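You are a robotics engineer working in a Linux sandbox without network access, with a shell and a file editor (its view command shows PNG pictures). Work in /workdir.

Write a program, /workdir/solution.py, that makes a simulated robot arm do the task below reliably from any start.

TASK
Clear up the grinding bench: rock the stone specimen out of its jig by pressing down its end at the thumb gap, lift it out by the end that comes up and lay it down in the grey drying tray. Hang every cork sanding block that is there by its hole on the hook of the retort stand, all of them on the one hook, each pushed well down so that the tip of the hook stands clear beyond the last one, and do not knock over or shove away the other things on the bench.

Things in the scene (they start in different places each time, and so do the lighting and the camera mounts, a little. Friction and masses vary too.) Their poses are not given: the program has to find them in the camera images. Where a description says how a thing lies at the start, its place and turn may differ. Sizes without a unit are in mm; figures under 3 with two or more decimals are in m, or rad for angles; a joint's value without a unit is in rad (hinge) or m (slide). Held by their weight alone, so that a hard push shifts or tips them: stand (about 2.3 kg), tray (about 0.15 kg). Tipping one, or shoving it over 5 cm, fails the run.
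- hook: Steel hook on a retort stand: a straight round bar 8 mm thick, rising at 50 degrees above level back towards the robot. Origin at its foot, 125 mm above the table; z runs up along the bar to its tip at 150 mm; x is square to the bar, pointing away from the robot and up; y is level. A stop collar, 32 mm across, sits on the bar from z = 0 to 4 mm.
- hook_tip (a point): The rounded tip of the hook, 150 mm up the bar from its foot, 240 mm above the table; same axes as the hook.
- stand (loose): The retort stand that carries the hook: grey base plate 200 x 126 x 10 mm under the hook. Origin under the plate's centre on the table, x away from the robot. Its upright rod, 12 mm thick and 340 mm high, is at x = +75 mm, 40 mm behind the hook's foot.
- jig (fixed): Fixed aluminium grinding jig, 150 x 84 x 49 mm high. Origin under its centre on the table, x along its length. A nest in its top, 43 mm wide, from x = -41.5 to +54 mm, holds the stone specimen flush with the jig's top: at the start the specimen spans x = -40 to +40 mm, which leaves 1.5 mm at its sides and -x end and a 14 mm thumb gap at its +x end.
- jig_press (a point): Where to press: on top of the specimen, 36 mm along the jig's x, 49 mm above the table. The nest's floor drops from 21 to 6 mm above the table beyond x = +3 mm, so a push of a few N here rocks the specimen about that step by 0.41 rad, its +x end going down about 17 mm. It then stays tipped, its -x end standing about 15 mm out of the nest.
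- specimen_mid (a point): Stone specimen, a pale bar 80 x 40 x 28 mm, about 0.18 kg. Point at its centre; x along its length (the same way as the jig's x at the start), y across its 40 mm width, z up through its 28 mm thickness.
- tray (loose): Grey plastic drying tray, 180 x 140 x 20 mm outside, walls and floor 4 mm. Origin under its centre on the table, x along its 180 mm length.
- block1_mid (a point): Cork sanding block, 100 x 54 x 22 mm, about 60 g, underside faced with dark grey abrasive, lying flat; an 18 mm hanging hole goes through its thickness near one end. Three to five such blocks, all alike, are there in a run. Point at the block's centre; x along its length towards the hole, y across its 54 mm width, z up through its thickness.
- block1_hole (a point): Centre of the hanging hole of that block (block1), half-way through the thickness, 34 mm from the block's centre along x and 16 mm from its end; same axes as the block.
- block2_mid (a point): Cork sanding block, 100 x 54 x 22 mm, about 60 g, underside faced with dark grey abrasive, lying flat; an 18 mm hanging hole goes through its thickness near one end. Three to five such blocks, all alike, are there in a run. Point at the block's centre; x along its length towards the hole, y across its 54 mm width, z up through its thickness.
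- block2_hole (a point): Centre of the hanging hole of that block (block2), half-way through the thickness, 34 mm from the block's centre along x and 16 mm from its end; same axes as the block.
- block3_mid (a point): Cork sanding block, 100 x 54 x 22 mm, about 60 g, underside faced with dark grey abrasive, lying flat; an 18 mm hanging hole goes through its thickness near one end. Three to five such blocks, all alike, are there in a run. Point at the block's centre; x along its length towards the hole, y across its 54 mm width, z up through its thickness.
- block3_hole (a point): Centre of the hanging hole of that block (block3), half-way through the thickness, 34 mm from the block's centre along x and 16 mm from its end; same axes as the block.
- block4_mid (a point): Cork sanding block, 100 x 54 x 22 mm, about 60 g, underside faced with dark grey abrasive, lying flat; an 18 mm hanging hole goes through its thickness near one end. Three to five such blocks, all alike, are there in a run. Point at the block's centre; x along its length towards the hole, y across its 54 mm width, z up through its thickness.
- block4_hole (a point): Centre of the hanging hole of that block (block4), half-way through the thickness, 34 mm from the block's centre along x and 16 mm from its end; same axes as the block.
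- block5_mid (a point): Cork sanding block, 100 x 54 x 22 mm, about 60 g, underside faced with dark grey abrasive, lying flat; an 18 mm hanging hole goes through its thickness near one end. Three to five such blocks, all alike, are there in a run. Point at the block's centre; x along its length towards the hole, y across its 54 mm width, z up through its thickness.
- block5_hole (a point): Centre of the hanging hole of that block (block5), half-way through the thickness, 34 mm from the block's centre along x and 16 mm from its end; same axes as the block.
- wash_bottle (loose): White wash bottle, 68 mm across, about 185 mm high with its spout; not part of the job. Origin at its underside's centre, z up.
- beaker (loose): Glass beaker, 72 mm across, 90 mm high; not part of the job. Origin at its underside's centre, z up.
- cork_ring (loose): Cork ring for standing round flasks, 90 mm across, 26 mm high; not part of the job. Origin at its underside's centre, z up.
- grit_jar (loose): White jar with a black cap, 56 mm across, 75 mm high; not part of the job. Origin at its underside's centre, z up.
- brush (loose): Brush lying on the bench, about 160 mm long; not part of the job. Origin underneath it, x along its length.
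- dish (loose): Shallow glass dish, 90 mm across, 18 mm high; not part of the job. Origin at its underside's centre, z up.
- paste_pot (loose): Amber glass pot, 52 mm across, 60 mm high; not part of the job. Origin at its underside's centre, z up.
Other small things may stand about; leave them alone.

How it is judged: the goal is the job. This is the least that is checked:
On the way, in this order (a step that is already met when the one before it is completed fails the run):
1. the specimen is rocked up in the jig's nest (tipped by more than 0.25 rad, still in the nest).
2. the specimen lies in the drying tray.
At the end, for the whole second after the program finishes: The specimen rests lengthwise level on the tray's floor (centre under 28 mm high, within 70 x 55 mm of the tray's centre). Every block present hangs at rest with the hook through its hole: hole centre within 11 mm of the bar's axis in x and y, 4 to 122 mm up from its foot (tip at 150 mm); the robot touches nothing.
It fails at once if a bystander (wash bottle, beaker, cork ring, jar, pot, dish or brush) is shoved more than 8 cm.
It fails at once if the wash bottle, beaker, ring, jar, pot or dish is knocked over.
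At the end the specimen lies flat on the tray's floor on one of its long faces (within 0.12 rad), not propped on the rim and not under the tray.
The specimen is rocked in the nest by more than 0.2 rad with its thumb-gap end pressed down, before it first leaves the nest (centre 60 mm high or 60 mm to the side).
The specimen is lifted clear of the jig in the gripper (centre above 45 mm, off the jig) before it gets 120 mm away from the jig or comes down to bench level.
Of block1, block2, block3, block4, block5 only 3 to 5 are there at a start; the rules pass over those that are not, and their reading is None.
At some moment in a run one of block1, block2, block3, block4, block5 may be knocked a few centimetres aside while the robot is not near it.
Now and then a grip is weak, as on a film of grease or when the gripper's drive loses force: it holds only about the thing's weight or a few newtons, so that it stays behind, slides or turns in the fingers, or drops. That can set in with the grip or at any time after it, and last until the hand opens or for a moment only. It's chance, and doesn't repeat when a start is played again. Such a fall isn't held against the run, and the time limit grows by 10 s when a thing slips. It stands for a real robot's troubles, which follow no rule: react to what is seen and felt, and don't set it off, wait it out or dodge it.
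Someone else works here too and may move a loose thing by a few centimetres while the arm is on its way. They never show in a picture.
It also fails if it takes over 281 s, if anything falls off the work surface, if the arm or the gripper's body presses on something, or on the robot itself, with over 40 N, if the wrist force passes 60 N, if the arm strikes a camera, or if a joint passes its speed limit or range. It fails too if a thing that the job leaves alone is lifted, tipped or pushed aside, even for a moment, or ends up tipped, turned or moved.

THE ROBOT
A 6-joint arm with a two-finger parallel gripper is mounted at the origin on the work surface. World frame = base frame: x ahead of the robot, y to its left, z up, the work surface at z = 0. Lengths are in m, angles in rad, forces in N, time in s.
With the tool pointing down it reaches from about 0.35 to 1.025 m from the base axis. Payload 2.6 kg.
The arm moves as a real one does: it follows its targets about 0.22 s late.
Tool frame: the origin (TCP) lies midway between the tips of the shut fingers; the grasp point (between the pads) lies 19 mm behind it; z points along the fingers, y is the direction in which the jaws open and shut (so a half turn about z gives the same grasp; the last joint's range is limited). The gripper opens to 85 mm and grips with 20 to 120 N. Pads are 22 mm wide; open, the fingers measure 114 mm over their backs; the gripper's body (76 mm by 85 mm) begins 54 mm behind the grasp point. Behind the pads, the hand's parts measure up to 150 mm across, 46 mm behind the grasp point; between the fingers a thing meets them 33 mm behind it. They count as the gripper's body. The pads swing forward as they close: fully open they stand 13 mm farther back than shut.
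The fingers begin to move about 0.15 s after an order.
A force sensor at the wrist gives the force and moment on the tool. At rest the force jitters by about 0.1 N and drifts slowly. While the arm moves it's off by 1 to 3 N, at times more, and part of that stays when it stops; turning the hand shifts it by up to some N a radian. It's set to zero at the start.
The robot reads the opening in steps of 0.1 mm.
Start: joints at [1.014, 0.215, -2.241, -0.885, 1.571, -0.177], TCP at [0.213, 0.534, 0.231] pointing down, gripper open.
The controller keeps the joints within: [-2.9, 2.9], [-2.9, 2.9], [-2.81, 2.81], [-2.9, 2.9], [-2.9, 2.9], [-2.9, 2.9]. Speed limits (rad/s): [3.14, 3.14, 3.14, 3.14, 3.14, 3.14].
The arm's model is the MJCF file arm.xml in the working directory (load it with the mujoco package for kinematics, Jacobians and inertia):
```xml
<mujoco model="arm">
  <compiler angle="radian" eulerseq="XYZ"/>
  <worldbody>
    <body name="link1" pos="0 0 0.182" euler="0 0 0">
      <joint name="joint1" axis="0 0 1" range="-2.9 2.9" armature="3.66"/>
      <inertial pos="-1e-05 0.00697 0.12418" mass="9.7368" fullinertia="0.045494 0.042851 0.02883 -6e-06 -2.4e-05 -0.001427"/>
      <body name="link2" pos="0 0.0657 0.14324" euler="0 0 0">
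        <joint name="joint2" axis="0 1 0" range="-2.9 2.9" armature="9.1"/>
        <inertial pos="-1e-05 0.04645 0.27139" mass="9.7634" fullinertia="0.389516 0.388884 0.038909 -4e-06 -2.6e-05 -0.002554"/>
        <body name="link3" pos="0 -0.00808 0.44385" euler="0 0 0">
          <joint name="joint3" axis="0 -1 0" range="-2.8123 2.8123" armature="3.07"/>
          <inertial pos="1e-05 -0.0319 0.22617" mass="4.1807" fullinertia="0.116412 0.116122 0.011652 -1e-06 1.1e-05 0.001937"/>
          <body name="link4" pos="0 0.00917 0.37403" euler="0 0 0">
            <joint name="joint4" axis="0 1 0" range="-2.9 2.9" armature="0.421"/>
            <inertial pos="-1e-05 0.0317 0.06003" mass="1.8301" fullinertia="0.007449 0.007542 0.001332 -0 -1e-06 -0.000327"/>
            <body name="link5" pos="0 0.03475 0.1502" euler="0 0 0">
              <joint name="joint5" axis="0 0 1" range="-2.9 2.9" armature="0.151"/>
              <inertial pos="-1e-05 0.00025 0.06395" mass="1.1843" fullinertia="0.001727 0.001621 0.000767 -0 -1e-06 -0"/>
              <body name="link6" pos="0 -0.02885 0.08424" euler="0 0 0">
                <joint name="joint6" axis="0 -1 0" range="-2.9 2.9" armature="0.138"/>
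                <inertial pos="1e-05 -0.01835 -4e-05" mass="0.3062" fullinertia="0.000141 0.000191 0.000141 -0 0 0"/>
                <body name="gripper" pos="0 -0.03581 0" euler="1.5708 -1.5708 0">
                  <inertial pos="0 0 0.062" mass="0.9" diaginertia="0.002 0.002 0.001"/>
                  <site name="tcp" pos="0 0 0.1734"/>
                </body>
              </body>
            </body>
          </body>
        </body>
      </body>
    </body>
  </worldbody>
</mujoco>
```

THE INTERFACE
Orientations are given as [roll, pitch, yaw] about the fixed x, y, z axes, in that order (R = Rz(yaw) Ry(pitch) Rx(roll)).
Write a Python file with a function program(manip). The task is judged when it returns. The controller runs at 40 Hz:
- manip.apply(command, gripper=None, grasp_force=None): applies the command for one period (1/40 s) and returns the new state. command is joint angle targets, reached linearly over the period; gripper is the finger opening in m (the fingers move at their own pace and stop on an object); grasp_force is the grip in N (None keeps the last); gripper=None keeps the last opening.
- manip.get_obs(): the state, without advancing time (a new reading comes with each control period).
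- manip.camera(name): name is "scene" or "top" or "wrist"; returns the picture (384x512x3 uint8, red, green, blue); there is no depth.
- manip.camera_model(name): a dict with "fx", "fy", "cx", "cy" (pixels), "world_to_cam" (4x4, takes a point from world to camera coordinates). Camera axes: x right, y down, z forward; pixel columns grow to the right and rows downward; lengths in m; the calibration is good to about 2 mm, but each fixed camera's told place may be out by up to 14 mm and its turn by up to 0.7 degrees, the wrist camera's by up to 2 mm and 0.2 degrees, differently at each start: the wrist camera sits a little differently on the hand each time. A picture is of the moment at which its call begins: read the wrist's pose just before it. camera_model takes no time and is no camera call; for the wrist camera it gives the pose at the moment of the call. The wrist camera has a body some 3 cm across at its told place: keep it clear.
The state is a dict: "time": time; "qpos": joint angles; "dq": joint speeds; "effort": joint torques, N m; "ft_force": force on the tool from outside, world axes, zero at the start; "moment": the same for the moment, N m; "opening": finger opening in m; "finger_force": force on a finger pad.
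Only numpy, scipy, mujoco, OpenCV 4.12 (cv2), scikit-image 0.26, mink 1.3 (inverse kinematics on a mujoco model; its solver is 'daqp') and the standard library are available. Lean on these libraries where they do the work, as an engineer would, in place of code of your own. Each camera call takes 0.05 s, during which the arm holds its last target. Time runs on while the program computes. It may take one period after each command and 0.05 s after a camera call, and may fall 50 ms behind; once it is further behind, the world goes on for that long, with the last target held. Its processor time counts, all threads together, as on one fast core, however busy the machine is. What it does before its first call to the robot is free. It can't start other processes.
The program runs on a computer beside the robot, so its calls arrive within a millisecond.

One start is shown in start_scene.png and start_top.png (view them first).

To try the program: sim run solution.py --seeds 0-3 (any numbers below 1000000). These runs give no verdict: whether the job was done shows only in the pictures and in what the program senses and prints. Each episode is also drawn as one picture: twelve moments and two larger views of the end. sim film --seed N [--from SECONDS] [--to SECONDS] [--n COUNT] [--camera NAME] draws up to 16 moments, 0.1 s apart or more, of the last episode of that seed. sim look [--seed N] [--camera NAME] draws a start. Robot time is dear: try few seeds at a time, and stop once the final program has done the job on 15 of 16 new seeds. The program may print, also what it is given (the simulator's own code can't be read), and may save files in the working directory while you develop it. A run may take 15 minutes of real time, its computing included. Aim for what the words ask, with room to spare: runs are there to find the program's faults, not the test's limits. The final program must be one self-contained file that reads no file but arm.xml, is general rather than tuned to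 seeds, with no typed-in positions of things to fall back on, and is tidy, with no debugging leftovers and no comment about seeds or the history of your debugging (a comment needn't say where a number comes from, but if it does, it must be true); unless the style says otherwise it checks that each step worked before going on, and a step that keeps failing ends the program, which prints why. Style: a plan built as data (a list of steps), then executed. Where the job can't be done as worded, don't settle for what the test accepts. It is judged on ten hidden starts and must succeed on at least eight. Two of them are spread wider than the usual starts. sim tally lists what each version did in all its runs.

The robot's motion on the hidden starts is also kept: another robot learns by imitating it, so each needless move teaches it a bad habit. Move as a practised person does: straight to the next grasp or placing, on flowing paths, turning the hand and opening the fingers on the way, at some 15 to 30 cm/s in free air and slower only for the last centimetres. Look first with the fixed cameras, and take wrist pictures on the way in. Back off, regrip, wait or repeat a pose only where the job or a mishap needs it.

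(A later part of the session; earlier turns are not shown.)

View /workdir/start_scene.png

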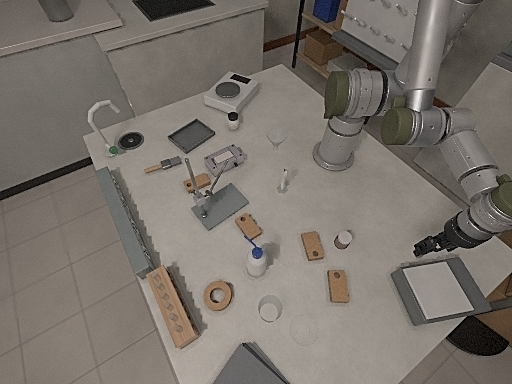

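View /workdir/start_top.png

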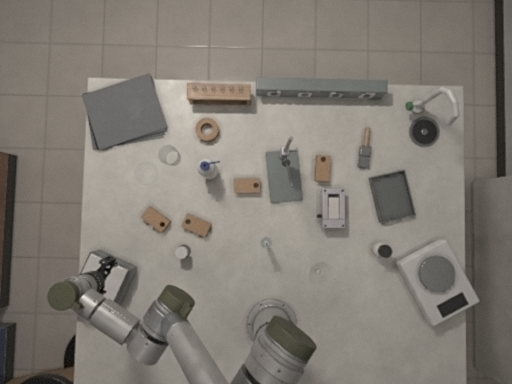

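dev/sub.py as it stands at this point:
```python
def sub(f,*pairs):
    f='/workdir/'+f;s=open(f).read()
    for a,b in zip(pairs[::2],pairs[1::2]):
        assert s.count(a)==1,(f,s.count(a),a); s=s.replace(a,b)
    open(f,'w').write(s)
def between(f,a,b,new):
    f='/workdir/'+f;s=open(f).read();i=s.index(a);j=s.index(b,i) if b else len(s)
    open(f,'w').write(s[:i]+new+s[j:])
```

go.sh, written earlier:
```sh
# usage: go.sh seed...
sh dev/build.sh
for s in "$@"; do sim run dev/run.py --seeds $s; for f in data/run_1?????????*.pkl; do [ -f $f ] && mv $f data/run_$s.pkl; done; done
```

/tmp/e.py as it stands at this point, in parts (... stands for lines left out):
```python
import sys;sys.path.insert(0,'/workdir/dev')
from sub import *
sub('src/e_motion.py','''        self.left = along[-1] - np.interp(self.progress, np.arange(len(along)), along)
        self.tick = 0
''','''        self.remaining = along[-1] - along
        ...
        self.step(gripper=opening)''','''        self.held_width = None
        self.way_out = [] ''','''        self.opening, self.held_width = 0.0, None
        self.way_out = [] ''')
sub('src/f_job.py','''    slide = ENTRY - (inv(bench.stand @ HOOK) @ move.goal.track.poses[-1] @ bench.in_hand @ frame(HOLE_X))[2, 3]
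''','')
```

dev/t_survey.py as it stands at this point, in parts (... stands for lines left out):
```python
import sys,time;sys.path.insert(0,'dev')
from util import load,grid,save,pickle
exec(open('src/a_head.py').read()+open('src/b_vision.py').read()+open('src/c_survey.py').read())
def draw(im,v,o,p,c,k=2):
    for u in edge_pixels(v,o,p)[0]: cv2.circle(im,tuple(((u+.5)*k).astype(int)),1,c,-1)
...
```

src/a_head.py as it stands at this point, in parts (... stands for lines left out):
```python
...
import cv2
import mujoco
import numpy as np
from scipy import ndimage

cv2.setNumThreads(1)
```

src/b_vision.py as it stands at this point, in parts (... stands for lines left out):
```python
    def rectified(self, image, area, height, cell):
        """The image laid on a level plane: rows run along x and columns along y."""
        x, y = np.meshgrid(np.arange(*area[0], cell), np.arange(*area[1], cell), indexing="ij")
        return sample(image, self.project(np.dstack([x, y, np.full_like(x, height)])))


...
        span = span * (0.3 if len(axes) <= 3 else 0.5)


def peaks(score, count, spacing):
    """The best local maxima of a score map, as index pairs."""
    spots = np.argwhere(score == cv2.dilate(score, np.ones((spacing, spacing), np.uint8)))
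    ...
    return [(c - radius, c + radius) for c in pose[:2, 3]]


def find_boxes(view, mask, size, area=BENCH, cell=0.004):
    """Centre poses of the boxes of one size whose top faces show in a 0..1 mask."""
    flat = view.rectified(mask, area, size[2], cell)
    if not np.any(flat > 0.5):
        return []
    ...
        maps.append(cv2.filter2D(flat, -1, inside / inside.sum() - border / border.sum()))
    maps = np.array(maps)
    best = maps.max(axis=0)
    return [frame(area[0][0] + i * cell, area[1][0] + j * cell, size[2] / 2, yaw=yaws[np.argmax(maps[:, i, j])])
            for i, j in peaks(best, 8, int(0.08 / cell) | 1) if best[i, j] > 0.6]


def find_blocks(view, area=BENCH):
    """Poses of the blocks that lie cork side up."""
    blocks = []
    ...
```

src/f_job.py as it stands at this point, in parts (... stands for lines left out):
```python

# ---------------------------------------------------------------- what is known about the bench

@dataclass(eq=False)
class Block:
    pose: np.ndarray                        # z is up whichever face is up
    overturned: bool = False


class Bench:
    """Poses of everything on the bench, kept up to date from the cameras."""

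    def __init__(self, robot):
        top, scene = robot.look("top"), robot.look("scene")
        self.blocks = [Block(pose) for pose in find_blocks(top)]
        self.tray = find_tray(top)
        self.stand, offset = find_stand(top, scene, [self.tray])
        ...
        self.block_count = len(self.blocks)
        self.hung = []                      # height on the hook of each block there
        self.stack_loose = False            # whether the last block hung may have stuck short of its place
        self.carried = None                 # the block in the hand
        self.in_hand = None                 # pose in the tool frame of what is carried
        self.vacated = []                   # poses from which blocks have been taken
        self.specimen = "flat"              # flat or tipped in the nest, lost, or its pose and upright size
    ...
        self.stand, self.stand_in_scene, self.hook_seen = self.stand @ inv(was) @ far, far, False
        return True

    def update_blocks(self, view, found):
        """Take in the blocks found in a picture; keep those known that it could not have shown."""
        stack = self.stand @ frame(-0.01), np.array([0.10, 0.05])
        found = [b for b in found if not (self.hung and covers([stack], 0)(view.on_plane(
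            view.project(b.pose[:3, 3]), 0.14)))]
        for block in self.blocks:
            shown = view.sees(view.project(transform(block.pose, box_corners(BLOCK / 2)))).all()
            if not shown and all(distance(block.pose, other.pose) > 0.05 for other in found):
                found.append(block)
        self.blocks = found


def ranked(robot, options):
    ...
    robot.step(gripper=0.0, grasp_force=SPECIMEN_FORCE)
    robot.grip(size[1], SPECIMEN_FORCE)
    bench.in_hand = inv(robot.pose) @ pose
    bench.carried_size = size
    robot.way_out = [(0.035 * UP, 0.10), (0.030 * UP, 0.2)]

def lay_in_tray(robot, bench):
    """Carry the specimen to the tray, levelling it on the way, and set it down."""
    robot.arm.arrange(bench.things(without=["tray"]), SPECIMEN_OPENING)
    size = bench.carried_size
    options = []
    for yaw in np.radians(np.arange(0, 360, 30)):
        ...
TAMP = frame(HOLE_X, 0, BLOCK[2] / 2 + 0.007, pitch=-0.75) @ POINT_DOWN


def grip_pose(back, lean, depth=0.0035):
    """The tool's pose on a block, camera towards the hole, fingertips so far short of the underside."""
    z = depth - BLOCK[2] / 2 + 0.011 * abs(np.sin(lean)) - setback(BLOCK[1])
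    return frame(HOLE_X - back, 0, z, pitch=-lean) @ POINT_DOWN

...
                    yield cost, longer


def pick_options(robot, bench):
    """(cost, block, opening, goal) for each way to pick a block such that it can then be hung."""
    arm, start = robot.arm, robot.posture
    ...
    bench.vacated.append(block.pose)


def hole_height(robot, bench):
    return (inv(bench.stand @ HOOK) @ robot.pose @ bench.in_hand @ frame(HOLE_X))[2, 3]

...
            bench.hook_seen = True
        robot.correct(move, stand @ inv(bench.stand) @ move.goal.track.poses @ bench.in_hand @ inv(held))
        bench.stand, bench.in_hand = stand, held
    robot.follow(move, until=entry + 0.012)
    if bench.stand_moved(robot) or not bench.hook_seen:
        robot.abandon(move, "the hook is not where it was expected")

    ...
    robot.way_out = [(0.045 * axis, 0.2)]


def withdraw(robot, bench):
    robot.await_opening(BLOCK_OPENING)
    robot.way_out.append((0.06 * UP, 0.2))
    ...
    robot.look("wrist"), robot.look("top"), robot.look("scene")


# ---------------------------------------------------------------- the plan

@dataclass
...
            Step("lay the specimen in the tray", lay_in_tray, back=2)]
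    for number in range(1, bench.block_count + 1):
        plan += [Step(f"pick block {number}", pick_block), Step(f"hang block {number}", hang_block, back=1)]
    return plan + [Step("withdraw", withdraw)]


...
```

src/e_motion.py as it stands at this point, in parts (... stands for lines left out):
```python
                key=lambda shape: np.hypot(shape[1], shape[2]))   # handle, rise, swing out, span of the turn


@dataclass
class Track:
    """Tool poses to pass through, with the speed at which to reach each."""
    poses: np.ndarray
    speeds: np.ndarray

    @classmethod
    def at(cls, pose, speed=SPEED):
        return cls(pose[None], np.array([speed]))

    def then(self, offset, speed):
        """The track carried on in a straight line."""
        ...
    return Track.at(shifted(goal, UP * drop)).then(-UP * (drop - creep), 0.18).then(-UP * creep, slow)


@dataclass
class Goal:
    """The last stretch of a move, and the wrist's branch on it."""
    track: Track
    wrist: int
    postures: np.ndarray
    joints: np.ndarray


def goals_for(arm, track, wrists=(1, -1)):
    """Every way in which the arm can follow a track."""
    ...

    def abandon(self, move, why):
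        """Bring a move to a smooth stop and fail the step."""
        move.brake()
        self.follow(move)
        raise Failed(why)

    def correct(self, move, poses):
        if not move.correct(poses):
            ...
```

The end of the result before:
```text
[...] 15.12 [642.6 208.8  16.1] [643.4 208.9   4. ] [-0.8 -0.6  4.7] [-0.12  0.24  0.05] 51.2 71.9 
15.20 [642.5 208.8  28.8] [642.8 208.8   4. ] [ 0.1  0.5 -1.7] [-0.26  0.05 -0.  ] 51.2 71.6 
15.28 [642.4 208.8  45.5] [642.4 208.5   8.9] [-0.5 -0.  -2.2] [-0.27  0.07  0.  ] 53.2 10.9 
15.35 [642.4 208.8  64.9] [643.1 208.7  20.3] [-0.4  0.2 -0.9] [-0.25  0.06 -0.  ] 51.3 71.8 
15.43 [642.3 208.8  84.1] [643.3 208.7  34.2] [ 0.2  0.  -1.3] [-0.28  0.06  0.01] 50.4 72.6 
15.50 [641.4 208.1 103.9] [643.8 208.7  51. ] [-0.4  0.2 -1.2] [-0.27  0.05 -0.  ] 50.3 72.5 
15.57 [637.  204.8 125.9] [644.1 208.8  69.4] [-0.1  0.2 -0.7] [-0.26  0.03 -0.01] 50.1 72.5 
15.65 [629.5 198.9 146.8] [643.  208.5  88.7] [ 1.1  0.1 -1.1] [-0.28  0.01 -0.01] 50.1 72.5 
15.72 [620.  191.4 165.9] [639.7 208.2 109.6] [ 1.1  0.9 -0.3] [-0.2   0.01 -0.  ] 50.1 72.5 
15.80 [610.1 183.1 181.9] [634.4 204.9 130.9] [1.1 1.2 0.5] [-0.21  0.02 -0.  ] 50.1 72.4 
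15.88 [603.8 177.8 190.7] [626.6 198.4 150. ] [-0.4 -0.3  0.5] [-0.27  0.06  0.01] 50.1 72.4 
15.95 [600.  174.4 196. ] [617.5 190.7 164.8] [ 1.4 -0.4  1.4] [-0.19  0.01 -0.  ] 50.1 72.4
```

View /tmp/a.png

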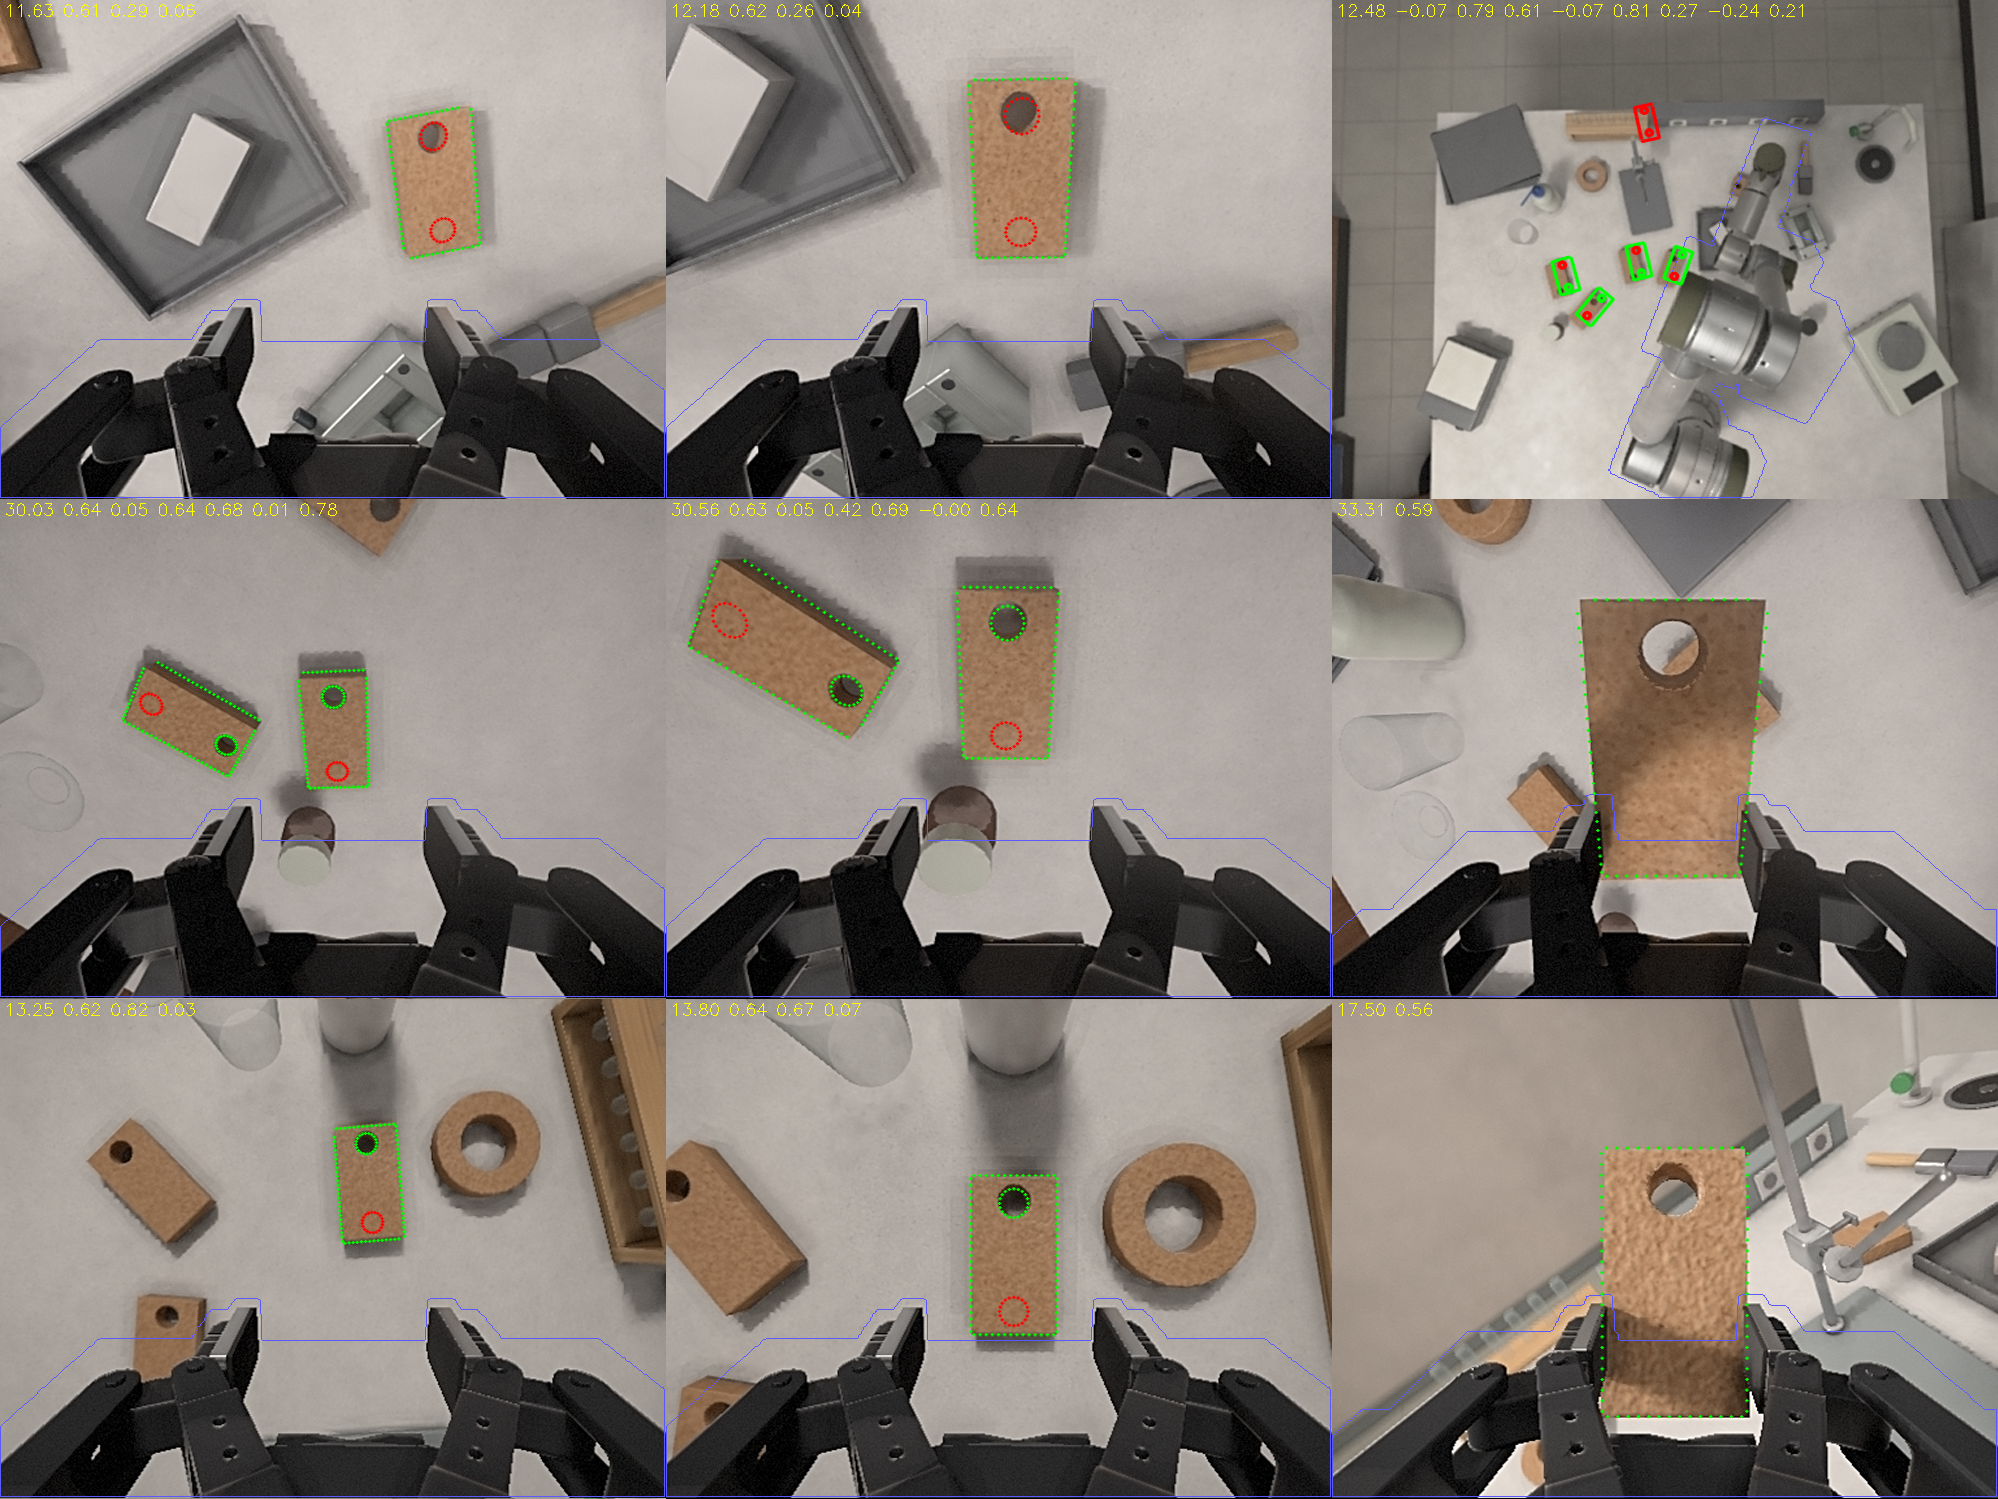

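```bash
cd /workdir; cat > /tmp/e.py <<'E'
import sys;sys.path.insert(0,'/workdir/dev')
from sub import *
sub('src/a_head.py','from scipy import ndimage','from scipy import ndimage, optimize')
sub('src/b_vision.py','def peaks(','''def polish(view, outline, pose, spread):
    """Sub-pixel refinement of a pose on the nearest colour edges; spread is how far off each axis may be."""
    axes, span = list(spread), np.array(list(spread.values()))
    start, change = pose, np.zeros(len(axes))
    for reach in (3.5, 2.0):
        pixels, right = edge_pixels(view, outline, pose)
        moved = np.array([edge_pixels(view, outline, pose @ frame(**{axis: s / 10}))[0] for axis, s in zip(axes, span)])
        slopes = 10 * np.sum((moved - pixels) * right, axis=2).T
        offsets = np.arange(-reach - 0.75, reach + 0.8, 0.25)
        colours = sample(view.rgb, pixels[:, None] + right[:, None] * offsets[:, None])
        steps = colours[:, 6:] - colours[:, :-6]
        contrast = np.hypot(steps.mean(axis=2), 2 * (steps[..., 0] - steps[..., 2]))
        found = offsets[3:-3][np.argmax(contrast, axis=1)] + slopes @ change
        weights = np.tanh(contrast.max(axis=1) / 20) * view.sees(pixels) / 0.6
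        change = optimize.least_squares(lambda x: np.r_[weights * (slopes @ x - found), x], change, loss="soft_l1",
                                        jac=lambda x: np.vstack([weights[:, None] * slopes, np.eye(len(x))]), xtol=1e-3).x
        pose = start @ frame(**dict(zip(axes, change * span)))
    return pose


def peaks(''')
between('src/b_vision.py','def find_blocks',None,'''@dataclass(eq=False)
class Block:
    pose: np.ndarray                        # z is up whichever face is up
    overturned: bool = False

    def fit(self, view, pose, reach):
        if self.overturned:
            return fit(view, view.light, rectangle(BLOCK, BLOCK[2] / 2, LOWER, 0.004), pose, reach)
        return fit(view, view.warmth, silhouette(BLOCK, pose, view), pose, reach)

    def polish(self, view, pose, spread):
        outline = rectangle(BLOCK, BLOCK[2] / 2, LOWER, 0.004) if self.overturned else silhouette(BLOCK, pose, view)
        return polish(view, np.vstack([outline, HOLE_RIM, HOLE_RIM]), pose, spread)


def find_blocks(view, area=BENCH, overturned=False, floor=0.0):
    """The blocks that lie flat at a height, cork side up or abrasive side up."""
    mask = view.cork
    if overturned:
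        bench = cv2.dilate(cv2.blur(view.light, (9, 9)), np.ones((int(0.1 / view.pixel_size(np.mean(area, axis=1).tolist() + [0])),) * 2))
        mask = np.clip((bench - view.light - 3) / 1.5, 0, 1) * (1 - view.cork) * (1 - view.hidden)
    rim = HOLE_RIM * [1, 1, 1, 1, 1, 1, 1, not overturned]
    blocks = []
    for pose in find_boxes(view, mask, BLOCK, area, floor):
        block = Block(pose, overturned)
        pose, score = block.fit(view, pose, {**FLAT, "yaw": 0.15})
        ends = [pose, pose @ frame(yaw=np.pi)]
        holes = [fit(view, view.light, rim, end, {"x": 0.002, "y": 0.002})[1] for end in ends]
        if score > 0.35 and max(holes) > 0.25 and max(holes) - min(holes) > 0.1:
            block.pose = ends[np.argmax(holes)]
            blocks.append(block)
    return blocks

''')
sub('src/b_vision.py','def find_boxes(view, mask, size, area=BENCH, cell=0.004):','def find_boxes(view, mask, size, area, floor=0.0, cell=0.004):',
'view.rectified(mask, area, size[2], cell)','view.rectified(mask, area, floor + size[2], cell)','j * cell, size[2] / 2, yaw=yaws[np.argmax(maps[:, i, j])])','j * cell, floor + size[2] / 2,\n                  yaw=yaws[np.argmax(maps[:, i, j])])',
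'''        return sample(image, self.project(np.dstack([x, y, np.full_like(x, height)])))''','''        return sample(image, self.project(np.dstack([x, y, np.full_like(x, height)])))''')
sub('src/e_motion.py','''        move.brake()
        self.follow(move)
        raise''','''        move.brake()
        self.follow(move)
        self.settle()
        raise''')
between('src/f_job.py','@dataclass(eq=False)','class Bench','')
sub('src/f_job.py','self.blocks = [Block(pose) for pose in find_blocks(top)]','self.blocks = find_blocks(top)',
'''        self.carried = None                 # the block in the hand
''','''        self.carried = None                 # the block in the hand, or the size of the specimen in it
        self.slips = 0                      # how often it has shifted there
''','''    def update_blocks(self, view, found):
        """Take in the blocks found in a picture; keep those known that it could not have shown."""
''','''    def missing(self):
        return self.block_count - len(self.hung) - len(self.blocks)

    def update_blocks(self, view, found):
        """Take in the blocks found in a picture; keep those known that it could not have shown."""
''','''            if not shown and all(''','''            if (block.overturned or not shown) and all(''',
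'''        self.blocks = found
''','''        for block in found:
            block.pose = frame(*view.on_plane(view.project(transform(block.pose, UP * BLOCK[2] / 2)), self.floor(block.pose) + BLOCK[2])
                               - UP * BLOCK[2] / 2) @ shifted(block.pose, -block.pose[:3, 3]) if block not in self.blocks else block.pose
        self.blocks = found
''','bench.carried_size = size','bench.carried = size','size = bench.carried_size','size = bench.carried')
between('src/f_job.py','def pick_options','def hole_height','''def grasp_goals(robot, bench, grips):
    """(cost, block, opening, goal, grip) for gripping each block in each of the (cost, grip) ways."""
    arm, start = robot.arm, robot.posture
    for block, skew in itertools.product(bench.blocks, (0, -0.16, 0.16, -0.32, 0.32)):
        if skew and abs(arm.postures([block.pose @ POINT_DOWN], 1)[0, 5]) < 2.7:
            continue                        # a skewed grip is only for blocks beyond joint 6's range
        opening = BLOCK_OPENING + 0.03 * abs(skew)
        arm.arrange(bench.things(without=[block, "tray"] if bench.floor(block.pose) else [block]), opening)
        for (cost, grip, onward), rise in itertools.product(grips, (0, 0.0055)):
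            pose = shifted(block.pose @ grip, rise * UP)
            pose[:3, :3] = frame(yaw=skew)[:3, :3] @ pose[:3, :3]
            for goal in goals_for(arm, descent(pose, 0.08, 0.025)):
                gap = min(arm.gap(joints) for joints in goal.joints[::-3])
                yield Grasp(cost + 100 * rise + 5 * abs(skew) + cramped(gap) + effort(start, goal.postures[0])
                            + onward(goal.postures[0]), gap, block, opening, goal)


def grasps_for_hanging(robot, bench):
    """Grasps from which a block can go straight to the hook, best first."""
    def onward(hangs):
        # The way to the hook must be gone sooner or later. Far blocks go first while the hook is unseen.
        return lambda start: min(cost + effort(start, hang.postures[0]) for cost, hang in hangs) - (
            1.5 if bench.hook_seen else 2.5) * np.linalg.norm(start[:3] - hangs[0][1].postures[0, :3]) / SPEED

    grips = [(cost, grip_pose(back, lean)) for back, lean, cost in GRIPS]
    grips = [(cost, grip, list(hook_goals(robot, bench, grip, len(bench.hung)))) for cost, grip in grips]
    return sorted(grasp_goals(robot, bench, [(cost, grip, onward(hangs)) for cost, grip, hangs in grips if hangs]),
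                  key=lambda grasp: grasp.cost)


def grasps_for_moving(robot, bench):
    """Any grasps that would get a hemmed-in block out into the open, best first."""
    grips = [(abs(lean), grip_pose(back, lean) @ frame(yaw=yaw), lambda start: 0)
             for back in (0, 0.034, 0.068) for lean in (0, -0.3, 0.3, -0.5, 0.5) for yaw in (0, np.pi)]
    return sorted(grasp_goals(robot, bench, grips), key=lambda grasp: grasp.cost)


def sight_held(robot, bench, view, shifted_far=False):
    """The carried block's pose in the hand, or None if it does not show near where it should."""
    block, tool = bench.carried, robot.pose
    hidden = view.hidden
    view.hidden = hidden * (1 - cv2.dilate((view.cork > 0.9).astype(np.uint8), np.ones((7, 7), np.uint8)))
    if shifted_far:
        pad = frame(z=-0.011)
        starts = [tool @ pad @ frame(pitch=pitch) @ inv(pad) @ bench.in_hand for pitch in np.arange(-1.8, 0.5, 0.2)]
        tries = [block.fit(view, pose, {"x": 0.015, "z": 0.012, "pitch": 0.12}) for pose in starts]
        pose, score = max(tries, key=lambda item: item[1])
    else:
        pose, score = block.fit(view, tool @ bench.in_hand, {"x": 0.004, "y": 0.003, "z": 0.004})
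    pose = block.polish(view, pose, {"x": 0.003, "y": 0.003, "z": 0.003, "pitch": 0.1 if shifted_far else 0.01})
    view.hidden = hidden
    held, hole = inv(tool) @ pose, frame(HOLE_X)
    print("     held", (inv(bench.in_hand @ hole) @ held @ hole)[:3, 3].round(4), round(turn(held, bench.in_hand), 3), round(score, 2))
    if score < 0.35 or not shifted_far and distance(held @ hole, bench.in_hand @ hole) > 0.0055:
        return None
    return held


def grip_is_sound(robot, bench):
    """Measure how the block now sits in the hand; True if it can be hung like that."""
    held = sight_held(robot, bench, robot.look("wrist"), shifted_far=True)
    if held is None:
        return False
    bench.slips += distance(held @ frame(HOLE_X), bench.in_hand @ frame(HOLE_X)) > 0.004
    bench.in_hand = held
    x, _, z = transform(inv(held), (0, 0, -setback(BLOCK[1])))
    return (bench.slips < 2 and robot.state["finger_force"] > 0.5 * BLOCK_FORCE
            and abs(x) < BLOCK[0] / 2 - 0.005 and -BLOCK[2] / 2 < z < BLOCK[2] / 2 - 0.005
            and any(hook_goals(robot, bench, inv(held), len(bench.hung))))


def set_down(robot, bench):
    """Lay the carried block on a spot that a block has been taken from."""
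    grip = inv(bench.in_hand)
    lean = np.arctan2(grip[0, 2], -grip[2, 2])
    droop = lean - np.clip(lean, -0.5, 0.5)
    level = frame(np.clip(grip[0, 3], -0.04, 0.04), 0, -0.004) @ frame(pitch=droop) @ shifted(grip, -grip[:3, 3])
    robot.arm.arrange(bench.things(), BLOCK_OPENING)
    options = []
    for spot, yaw in itertools.product(bench.vacated, (0, np.pi)):
        spot = spot @ frame(yaw=yaw)
        # A dangling block is drawn backwards as it comes down, so that it swings out flat.
        slant = 0.09 * (UP + 0.5 * (droop > 0.4) * spot[:3, 0])
        track = descent(shifted(spot @ level, slant), 0.1)
        track = track.then(-slant, 0.05) if droop else track.then(-0.75 * slant, 0.15).then(-0.25 * slant, 0.04)
        options += [(3 * (spot[2, 3] > BLOCK[2] / 2 + 0.002), goal) for goal in goals_for(robot.arm, track, [1])]
    goals = ranked(robot, options)
    robot.arm.arrange(bench.things(), BLOCK_OPENING, bench.in_hand)
    move = robot.plan(goals[:8])
    robot.follow(move, until=0.12)
    robot.follow(move, touch=(UP, 3.5))
    robot.settle()
    robot.release(BLOCK_OPENING + 0.005)
    robot.await_opening(BLOCK_OPENING)


def seek_blocks(robot, bench):
    """Find a block that was dropped or set down: from here, from above, and with the arm out of the way."""
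    robot.release(0.085)
    robot.await_opening(0.060)
    here = robot.pose[:3, 3]
    aside = frame(yaw=-np.sign(here[1]) * 0.9)[:3, :3] @ here * 0.5 / np.hypot(*here[:2])
    for spot, height in ((here, 0.16), (here, 0.28), (aside, 0.25), (here, 0.16)):
        views = [look_at(robot, bench, spot, height), bench.look_down(robot)]
        for view, area in zip(views, (around(frame(*spot), 0.3), BENCH)):
            bench.update_blocks(view, find_blocks(view, area))
            if bench.missing() > 0:
                bench.blocks += [block for block in find_blocks(view, area, overturned=True)
                                 if all(distance(block.pose, other.pose) > 0.04 for other in bench.blocks)][:1]
            if bench.missing() <= 0:
                return
        for size in (BLOCK[[0, 2, 1]], BLOCK[[1, 2, 0]]):
            for pose in find_boxes(views[1], views[1].cork, size, BENCH):
                print("     standing", pose[:3, 3], size)
    raise Failed("a block is nowhere to be seen")


def pick_block(robot, bench):
    """Grip the handiest block by its sides."""
    if robot.held_width:
        if grip_is_sound(robot, bench):
            return
        set_down(robot, bench)
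    top = bench.look_down(robot)
    bench.update_blocks(top, find_blocks(top))
    if bench.missing() > 0:
        seek_blocks(robot, bench)
    grasps, hemmed_in = grasps_for_hanging(robot, bench), False
    if not grasps or grasps[0].gap < 0.002:
        others = grasps_for_moving(robot, bench)
        hemmed_in = bool(others) and (not grasps or others[0].gap > grasps[0].gap + 0.004)
        grasps = others if hemmed_in else grasps
    robot.arm.arrange(bench.things(), BLOCK_OPENING)
    move = robot.plan([grasp.goal for grasp in grasps[:6]])
    grasp = next(grasp for grasp in grasps if grasp.goal is move.goal)
    print("     gap", round(grasp.gap, 4), hemmed_in, grasp.goal.wrist)
    block = grasp.block
    robot.await_opening(min(robot.opening, 0.060))
    robot.follow(move, until=move.left[0] - 0.04)
    robot.release(grasp.opening)

    seen = False
    for until in (0.19, 0.085):
        robot.follow(move, until=until)
        seen |= home_in(robot, bench, move, grasp)
    if not seen:
        bench.blocks.remove(block)
        robot.abandon(move, "the block is not under the hand")
    if robot.follow(move, touch=(UP, 8)):
        raise Failed("the fingers landed on something")
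    robot.settle(0.003)
    held = inv(robot.pose) @ block.pose
    robot.step(gripper=0.0, grasp_force=BLOCK_FORCE)
    bench.stand_moved(robot)
    robot.grip(BLOCK[1], BLOCK_FORCE)
    squared = frame(yaw=np.pi * (held[0, 0] < 0))       # the closing jaws centre the block and turn it square
    held = squared @ held
    bench.in_hand = squared @ frame(held[0, 3], 0, held[2, 3], pitch=np.arctan2(-held[2, 0], held[0, 0])) @ POINT_DOWN
    bench.blocks.remove(block)
    bench.carried, bench.slips = block, 0
    if hemmed_in:
        set_down(robot, bench)
        raise Failed("the block first had to be moved into the open")
    bench.vacated.append(block.pose)


def home_in(robot, bench, move, grasp):
    """Correct the way down to a block from a wrist picture; False if the picture does not show it."""
    block, aim = grasp.block, grasp.block.pose
    view = robot.look("wrist")
    found = [b.pose for b in find_blocks(view, around(aim, 0.14), block.overturned, aim[2, 3] - BLOCK[2] / 2)
             if all(distance(b.pose, other.pose) > 0.03 for other in bench.blocks if other is not block)]
    if not found:
        return False
    block.pose = block.polish(view, min(found, key=lambda pose: distance(pose, aim)), {"x": 0.003, "y": 0.003, "yaw": 0.05})
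    print("     block", (block.pose - aim)[:3, 3].round(4), round(turn(block.pose, aim), 3))
    if turn(block.pose, aim) > 0.5:
        robot.abandon(move, "the block has been moved")
    robot.correct(move, block.pose @ inv(aim) @ move.goal.track.poses)
    if distance(block.pose, aim) > 0.015:
        robot.arm.arrange(bench.things(without=[block]), grasp.opening)
        if min(robot.arm.gap(joints) for joints in move.goal.joints[::-3]) < min(grasp.gap - 0.002, 0.006):
            robot.abandon(move, "the block has been moved close to something")
    return True


''')
sub('src/f_job.py','def grasp_goals','''@dataclass
class Grasp:
    cost: float
    gap: float
    block: Block
    opening: float
    goal: Goal


def grasp_goals''','def grip_pose(back, lean, depth=0.0035):','def grip_pose(back, lean):','z = depth - BLOCK','z = 0.0035 - BLOCK','fingertips so far short','fingertips just short',
'''    robot.follow(move, until=entry + 0.012)
''','''    robot.held_width = robot.state["opening"]
    robot.follow(move, until=entry + 0.012)
    if abs(robot.state["opening"] - robot.held_width) > 0.0005:
        robot.abandon(move, "the block has shifted in the fingers")
''')
between('src/f_job.py','def withdraw','# ---------------------------------------------------------------- the plan','''def tamp_stack(robot, bench):
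    """Press the blocks down the hook with the fingertips, if the last one may have stuck."""
    if not bench.stack_loose:
        return
    bench.stand_moved(robot)
    options = list(hook_goals(robot, bench, TAMP, len(bench.hung) - 1, TAMP_OPENING))
    bench.hung[-1] = HOOK_LENGTH - BLOCK[2] / 2
    robot.arm.arrange(bench.things(), BLOCK_OPENING)
    start = robot.posture
    move = robot.plan([goal for _, goal in sorted(options, key=lambda o: o[0] + effort(start, o[1].postures[0]))])
    axis = (bench.stand @ HOOK)[:3, 2]
    robot.await_opening(0.060)
    robot.follow(move, until=move.left[0] - 0.05)
    robot.release(TAMP_OPENING)
    robot.follow(move, until=move.left_at(0))
    robot.follow(move, touch=(axis, 8))
    robot.settle()
    bench.in_hand = inv(TAMP)
    bench.hung[-1] = hole_height(robot, bench)
    print("     tamped", bench.hung)
    robot.way_out = [((ENTRY - bench.hung[-1]) * axis, 0.15)]
    bench.stack_loose = bench.hung[-1] > max(COLLAR + BLOCK[2] * len(bench.hung), WELL_DOWN) + 0.004
    if bench.stack_loose:
        raise Failed("the blocks are stuck high on the hook")


def withdraw(robot, bench):
    """Take the hand clear, and make sure that no block is left on the bench."""
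    robot.await_opening(robot.opening)
    robot.way_out.append((0.05 * UP, 0.2))
    robot.leave()
    for view in (bench.look_down(robot), robot.look("wrist")):
        bench.update_blocks(view, find_blocks(view))
    robot.look("scene")
    if bench.blocks:
        bench.block_count = len(bench.hung) + len(bench.blocks)
        raise Failed("a block is still on the bench")


''')
sub('src/f_job.py','[Step("withdraw", withdraw)]','[Step("press the blocks down", tamp_stack, tries=3), Step("clear the bench", withdraw, back=3)]')
E
python /tmp/e.py; sh dev/go.sh 1 2
```

```text
seed 1: ran (65.3 s, 2.73 s of it while the program computed)
  peaks (forces smoothed over 0.04 s; joint_speed as a share of its limit): {'wrist_N': 13.54, 'joint_speed': 0.65}; upsets: ['block3 knocked at 41.4 s']
  printed:
    0.05 rock the specimen
    5.65 grip the specimen
    7.05 lay the specimen in the tray
         laid 0.75 [0.005 0.002 0.018]
    10.05 pick block 1
         gap 0.0204 False 1
         block [-0.0002  0.0015  0.    ] 0.019
         block [0.0002 0.0002 0.    ] 0.007
         scene [0. 0.] 0.69 [0. 0.] 0.69
    13.26 hang block 1
         held [0.0001 0.0014 0.0015] 0.01 0.54
         held [-0.0001 -0.0001  0.0003] 0.005 0.55
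         hook [0.0028 0.0056 0.    ] 0.48 0.57
         scene [0. 0.] 0.69 [0. 0.] 0.69
         held [ 0.0004 -0.     -0.0014] 0.024 0.54
         hung 0.0647 0.015 False 1 [-0.05  0.94 -2.39 -2.26  1.71 -0.25]
    17.38 pick block 2
         gap 0.0215 False 1
         block [-0.0019  0.0064  0.    ] 0.002
         block [ 0.0013 -0.0008  0.    ] 0.002
         scene [-0.0001  0.0005] 0.7 [-0.0004  0.0002] 0.7
    20.61 hang block 2
         held [ 0.0002  0.0014 -0.    ] 0.024 0.52
         held [ 0.0001  0.0002 -0.0027] 0.042 0.55
         scene [-0.0001  0.0005] 0.68 [-0.0004  0.0002] 0.68
         held [-0.0001 -0.0001  0.0025] 0.039 0.52
         hung 0.0661 0.037 False 1 [-0.07  1.09 -2.36 -2.52  1.75 -0.24]
    24.33 pick block 3
         gap 0.0217 False 1
         block [0.0007 0.0062 0.    ] 0.03
         block [-0.0009  0.0002  0.    ] 0.0
         scene [-0.0001  0.0005] 0.65 [-0.0001  0.0003] 0.65
    28.05 hang block 3
         held [0.0012 0.0015 0.0016] 0.006 0.53
         held [-0.0004  0.      0.0001] 0.007 0.54
         scene [-0.0001  0.0005] 0.67 [-0.0001  0.0006] 0.67
         held [-0.0009 -0.0001 -0.0008] 0.006 0.55
         hung 0.0687 0.059 False 1 [-0.05  0.94 -2.4  -2.26  1.71 -0.25]
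    32.33 pick block 4
         gap 0.0253 False 1
         block [-0.002   0.0007  0.    ] 0.024
         block [ 0.0007 -0.0004  0.    ] 0.003
         scene [-0.0006  0.0004] 0.66 [-0.0004  0.0003] 0.67
    36.17 hang block 4
         held [0.0015 0.0043 0.0033] 0.017 0.3
    38.6 s, hang block 4: the block has shifted in the fingers
    38.65 pick block 4
         held [ 0.0051 -0.0007  0.035 ] 0.343 0.36
         gap 0.0161 False 1
         block [-0.0022  0.002   0.    ] 0.002
         block [-0.0004  0.0002  0.    ] 0.001
         scene [-0.0006  0.0004] 0.65 [-0.0004  0.0006] 0.65
    46.14 hang block 4
         held [0.0005 0.0013 0.002 ] 0.013 0.49
         held [-0.0005  0.0001 -0.0004] 0.0 0.47
         scene [-0.0001  0.0005] 0.64 [-0.0001  0.0007] 0.64
         held [ 0.0014 -0.0006  0.0035] 0.006 0.48
         hung 0.0779 0.081 False 1 [-0.06  0.91 -2.42 -2.27  1.71 -0.25]
    50.09 pick block 5
         gap 0.025 False 1
         block [-0.0019 -0.0022  0.    ] 0.002
         scene [0.0003 0.0011] 0.59 [0.0001 0.0008] 0.59
    54.0 s, pick block 5: the fingers closed to 57 mm, not 54 mm
    53.98 pick block 5
         gap 0.0254 False 1
         block [ 0.0007 -0.004   0.    ] 0.003
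         scene [0.0003 0.0011] 0.59 [0.0004 0.0011] 0.59
    56.5 s, pick block 5: the fingers closed to 58 mm, not 54 mm
    56.46 pick block 5
         gap 0.0255 False 1
         block [ 0.0016 -0.0053  0.    ] 0.009
         scene [0.0003 0.0011] 0.58 [0.0001 0.0011] 0.58
    59.0 s, pick block 5: the fingers closed to 58 mm, not 54 mm
    58.97 pick block 5
         gap 0.0255 False 1
         block [ 0.0018 -0.0055  0.    ] 0.012
         scene [-0.0004  0.002 ] 0.57 [-0.0001  0.0019] 0.57
    61.4 s, pick block 5: the fingers closed to 58 mm, not 54 mm
    61.43 pick block 5
         gap 0.0238 False 1
         block [ 0.0018 -0.005   0.    ] 0.01
         scene [0.0001 0.0021] 0.57 [0.0003 0.0001] 0.57
    63.9 s, pick block 5: the fingers closed to 58 mm, not 54 mm
    Giving up: cannot pick block 5.
seed 1 drawn, picture: /workdir/pics/film_31_1.png
1 run
seed 2: ran (58.88 s, 1.93 s of it while the program computed)
  peaks (forces smoothed over 0.04 s; joint_speed as a share of its limit): {'wrist_N': 14.38, 'joint_speed': 0.64}; upsets: ['tray was moved 19 mm at 9.2 s']
  printed:
    0.05 rock the specimen
    6.08 grip the specimen
    7.53 lay the specimen in the tray
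         laid 0.76 [-0.005 -0.002  0.018]
    10.56 pick block 1
         gap 0.0291 False 1
         block [-0.0011  0.0017  0.    ] 0.007
         block [-0.0004 -0.0002  0.    ] 0.001
         scene [-0.0003 -0.002 ] 0.57 [-0.0093 -0.0554] 0.42
    15.11 hang block 1
         held [-0.0009  0.0005  0.0018] 0.032 0.62
         hook [-0.0013  0.0072  0.    ] 0.49 0.51
         held [ 0.     -0.      0.0006] 0.014 0.65
         hook [-0.0013 -0.0039 -0.    ] 0.51 0.54
         scene [ 0.0004 -0.0006] 0.64 [ 0.001  -0.0002] 0.64
         held [-0.0001  0.0002 -0.0009] 0.009 0.57
         hung 0.0308 0.015 False -1 [-0.21  0.55 -1.78  1.48 -1.5  -2.74]
    20.51 pick block 2
         gap 0.03 False 1
         block [-0.0001  0.0009  0.    ] 0.01
         scene [ 0.0004 -0.0006] 0.63 [-0.0002 -0.001 ] 0.63
    24.93 hang block 2
         held [0.0011 0.0004 0.0021] 0.044 0.65
         hook [-0.0007  0.0012  0.    ] 0.47 0.46
         held [-0.0002  0.0001 -0.0002] 0.001 0.58
         hook [ 0.0006 -0.001   0.    ] 0.54 0.55
         scene [ 0.0005 -0.0001] 0.63 [ 0.001  -0.0002] 0.63
         held [ 0.0003 -0.      0.0018] 0.028 0.53
         hung 0.0345 0.037 False -1 [-0.21  0.54 -1.79  1.48 -1.5  -2.75]
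    30.43 pick block 3
         gap 0.0372 False 1
         block [0.0015 0.0021 0.    ] 0.019
         block [-0.0013  0.      0.    ] 0.001
         scene [0. 0.] 0.64 [0. 0.] 0.64
    34.51 hang block 3
         held [-0.001   0.0005  0.0004] 0.022 0.66
         held [ 0.0001 -0.     -0.0004] 0.01 0.66
         scene [-0.0009  0.0007] 0.64 [-0.001   0.0002] 0.64
         held [-0.0025 -0.     -0.0059] 0.074 0.5
         hung 0.0682 0.059 True -1 [-0.28  0.66 -1.55  1.94 -1.68 -2.81]
    39.28 pick block 4
         gap 0.0056 False 1
         block [0.0006 0.0027 0.    ] 0.0
         block [-0.      0.0007  0.    ] 0.002
         scene [-0.0007  0.0016] 0.69 [-0.0008  0.0015] 0.68
    44.77 hang block 4
    46.1 s, hang block 4: it slipped out of the fingers
    46.08 pick block 4
         gap 0.0048 False 1
         block [0.0004 0.0013 0.    ] 0.003
         block [-0.0002  0.0001  0.    ] 0.001
         scene [-0.0006  0.0021] 0.68 [-0.0008  0.0015] 0.68
    50.29 hang block 4
         held [0.0003 0.0003 0.0005] 0.003 0.66
         hook [ 0.0005 -0.0007 -0.    ] 0.48 0.5
         held [-0.0002  0.      0.0001] 0.008 0.6
         scene [-0.0012  0.0017] 0.67 [-0.0007  0.0022] 0.66
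         held [ 0.0006 -0.0001  0.0033] 0.036 0.43
         hung 0.0769 0.081 False -1 [-0.34  0.65 -1.55  1.99 -1.61  2.8 ]
    55.99 press the blocks down
    55.99 clear the bench
    Done: the specimen is in the tray and 4 blocks are on the hook.
seed 2 drawn, picture: /workdir/pics/film_32_2.png
1 run
```

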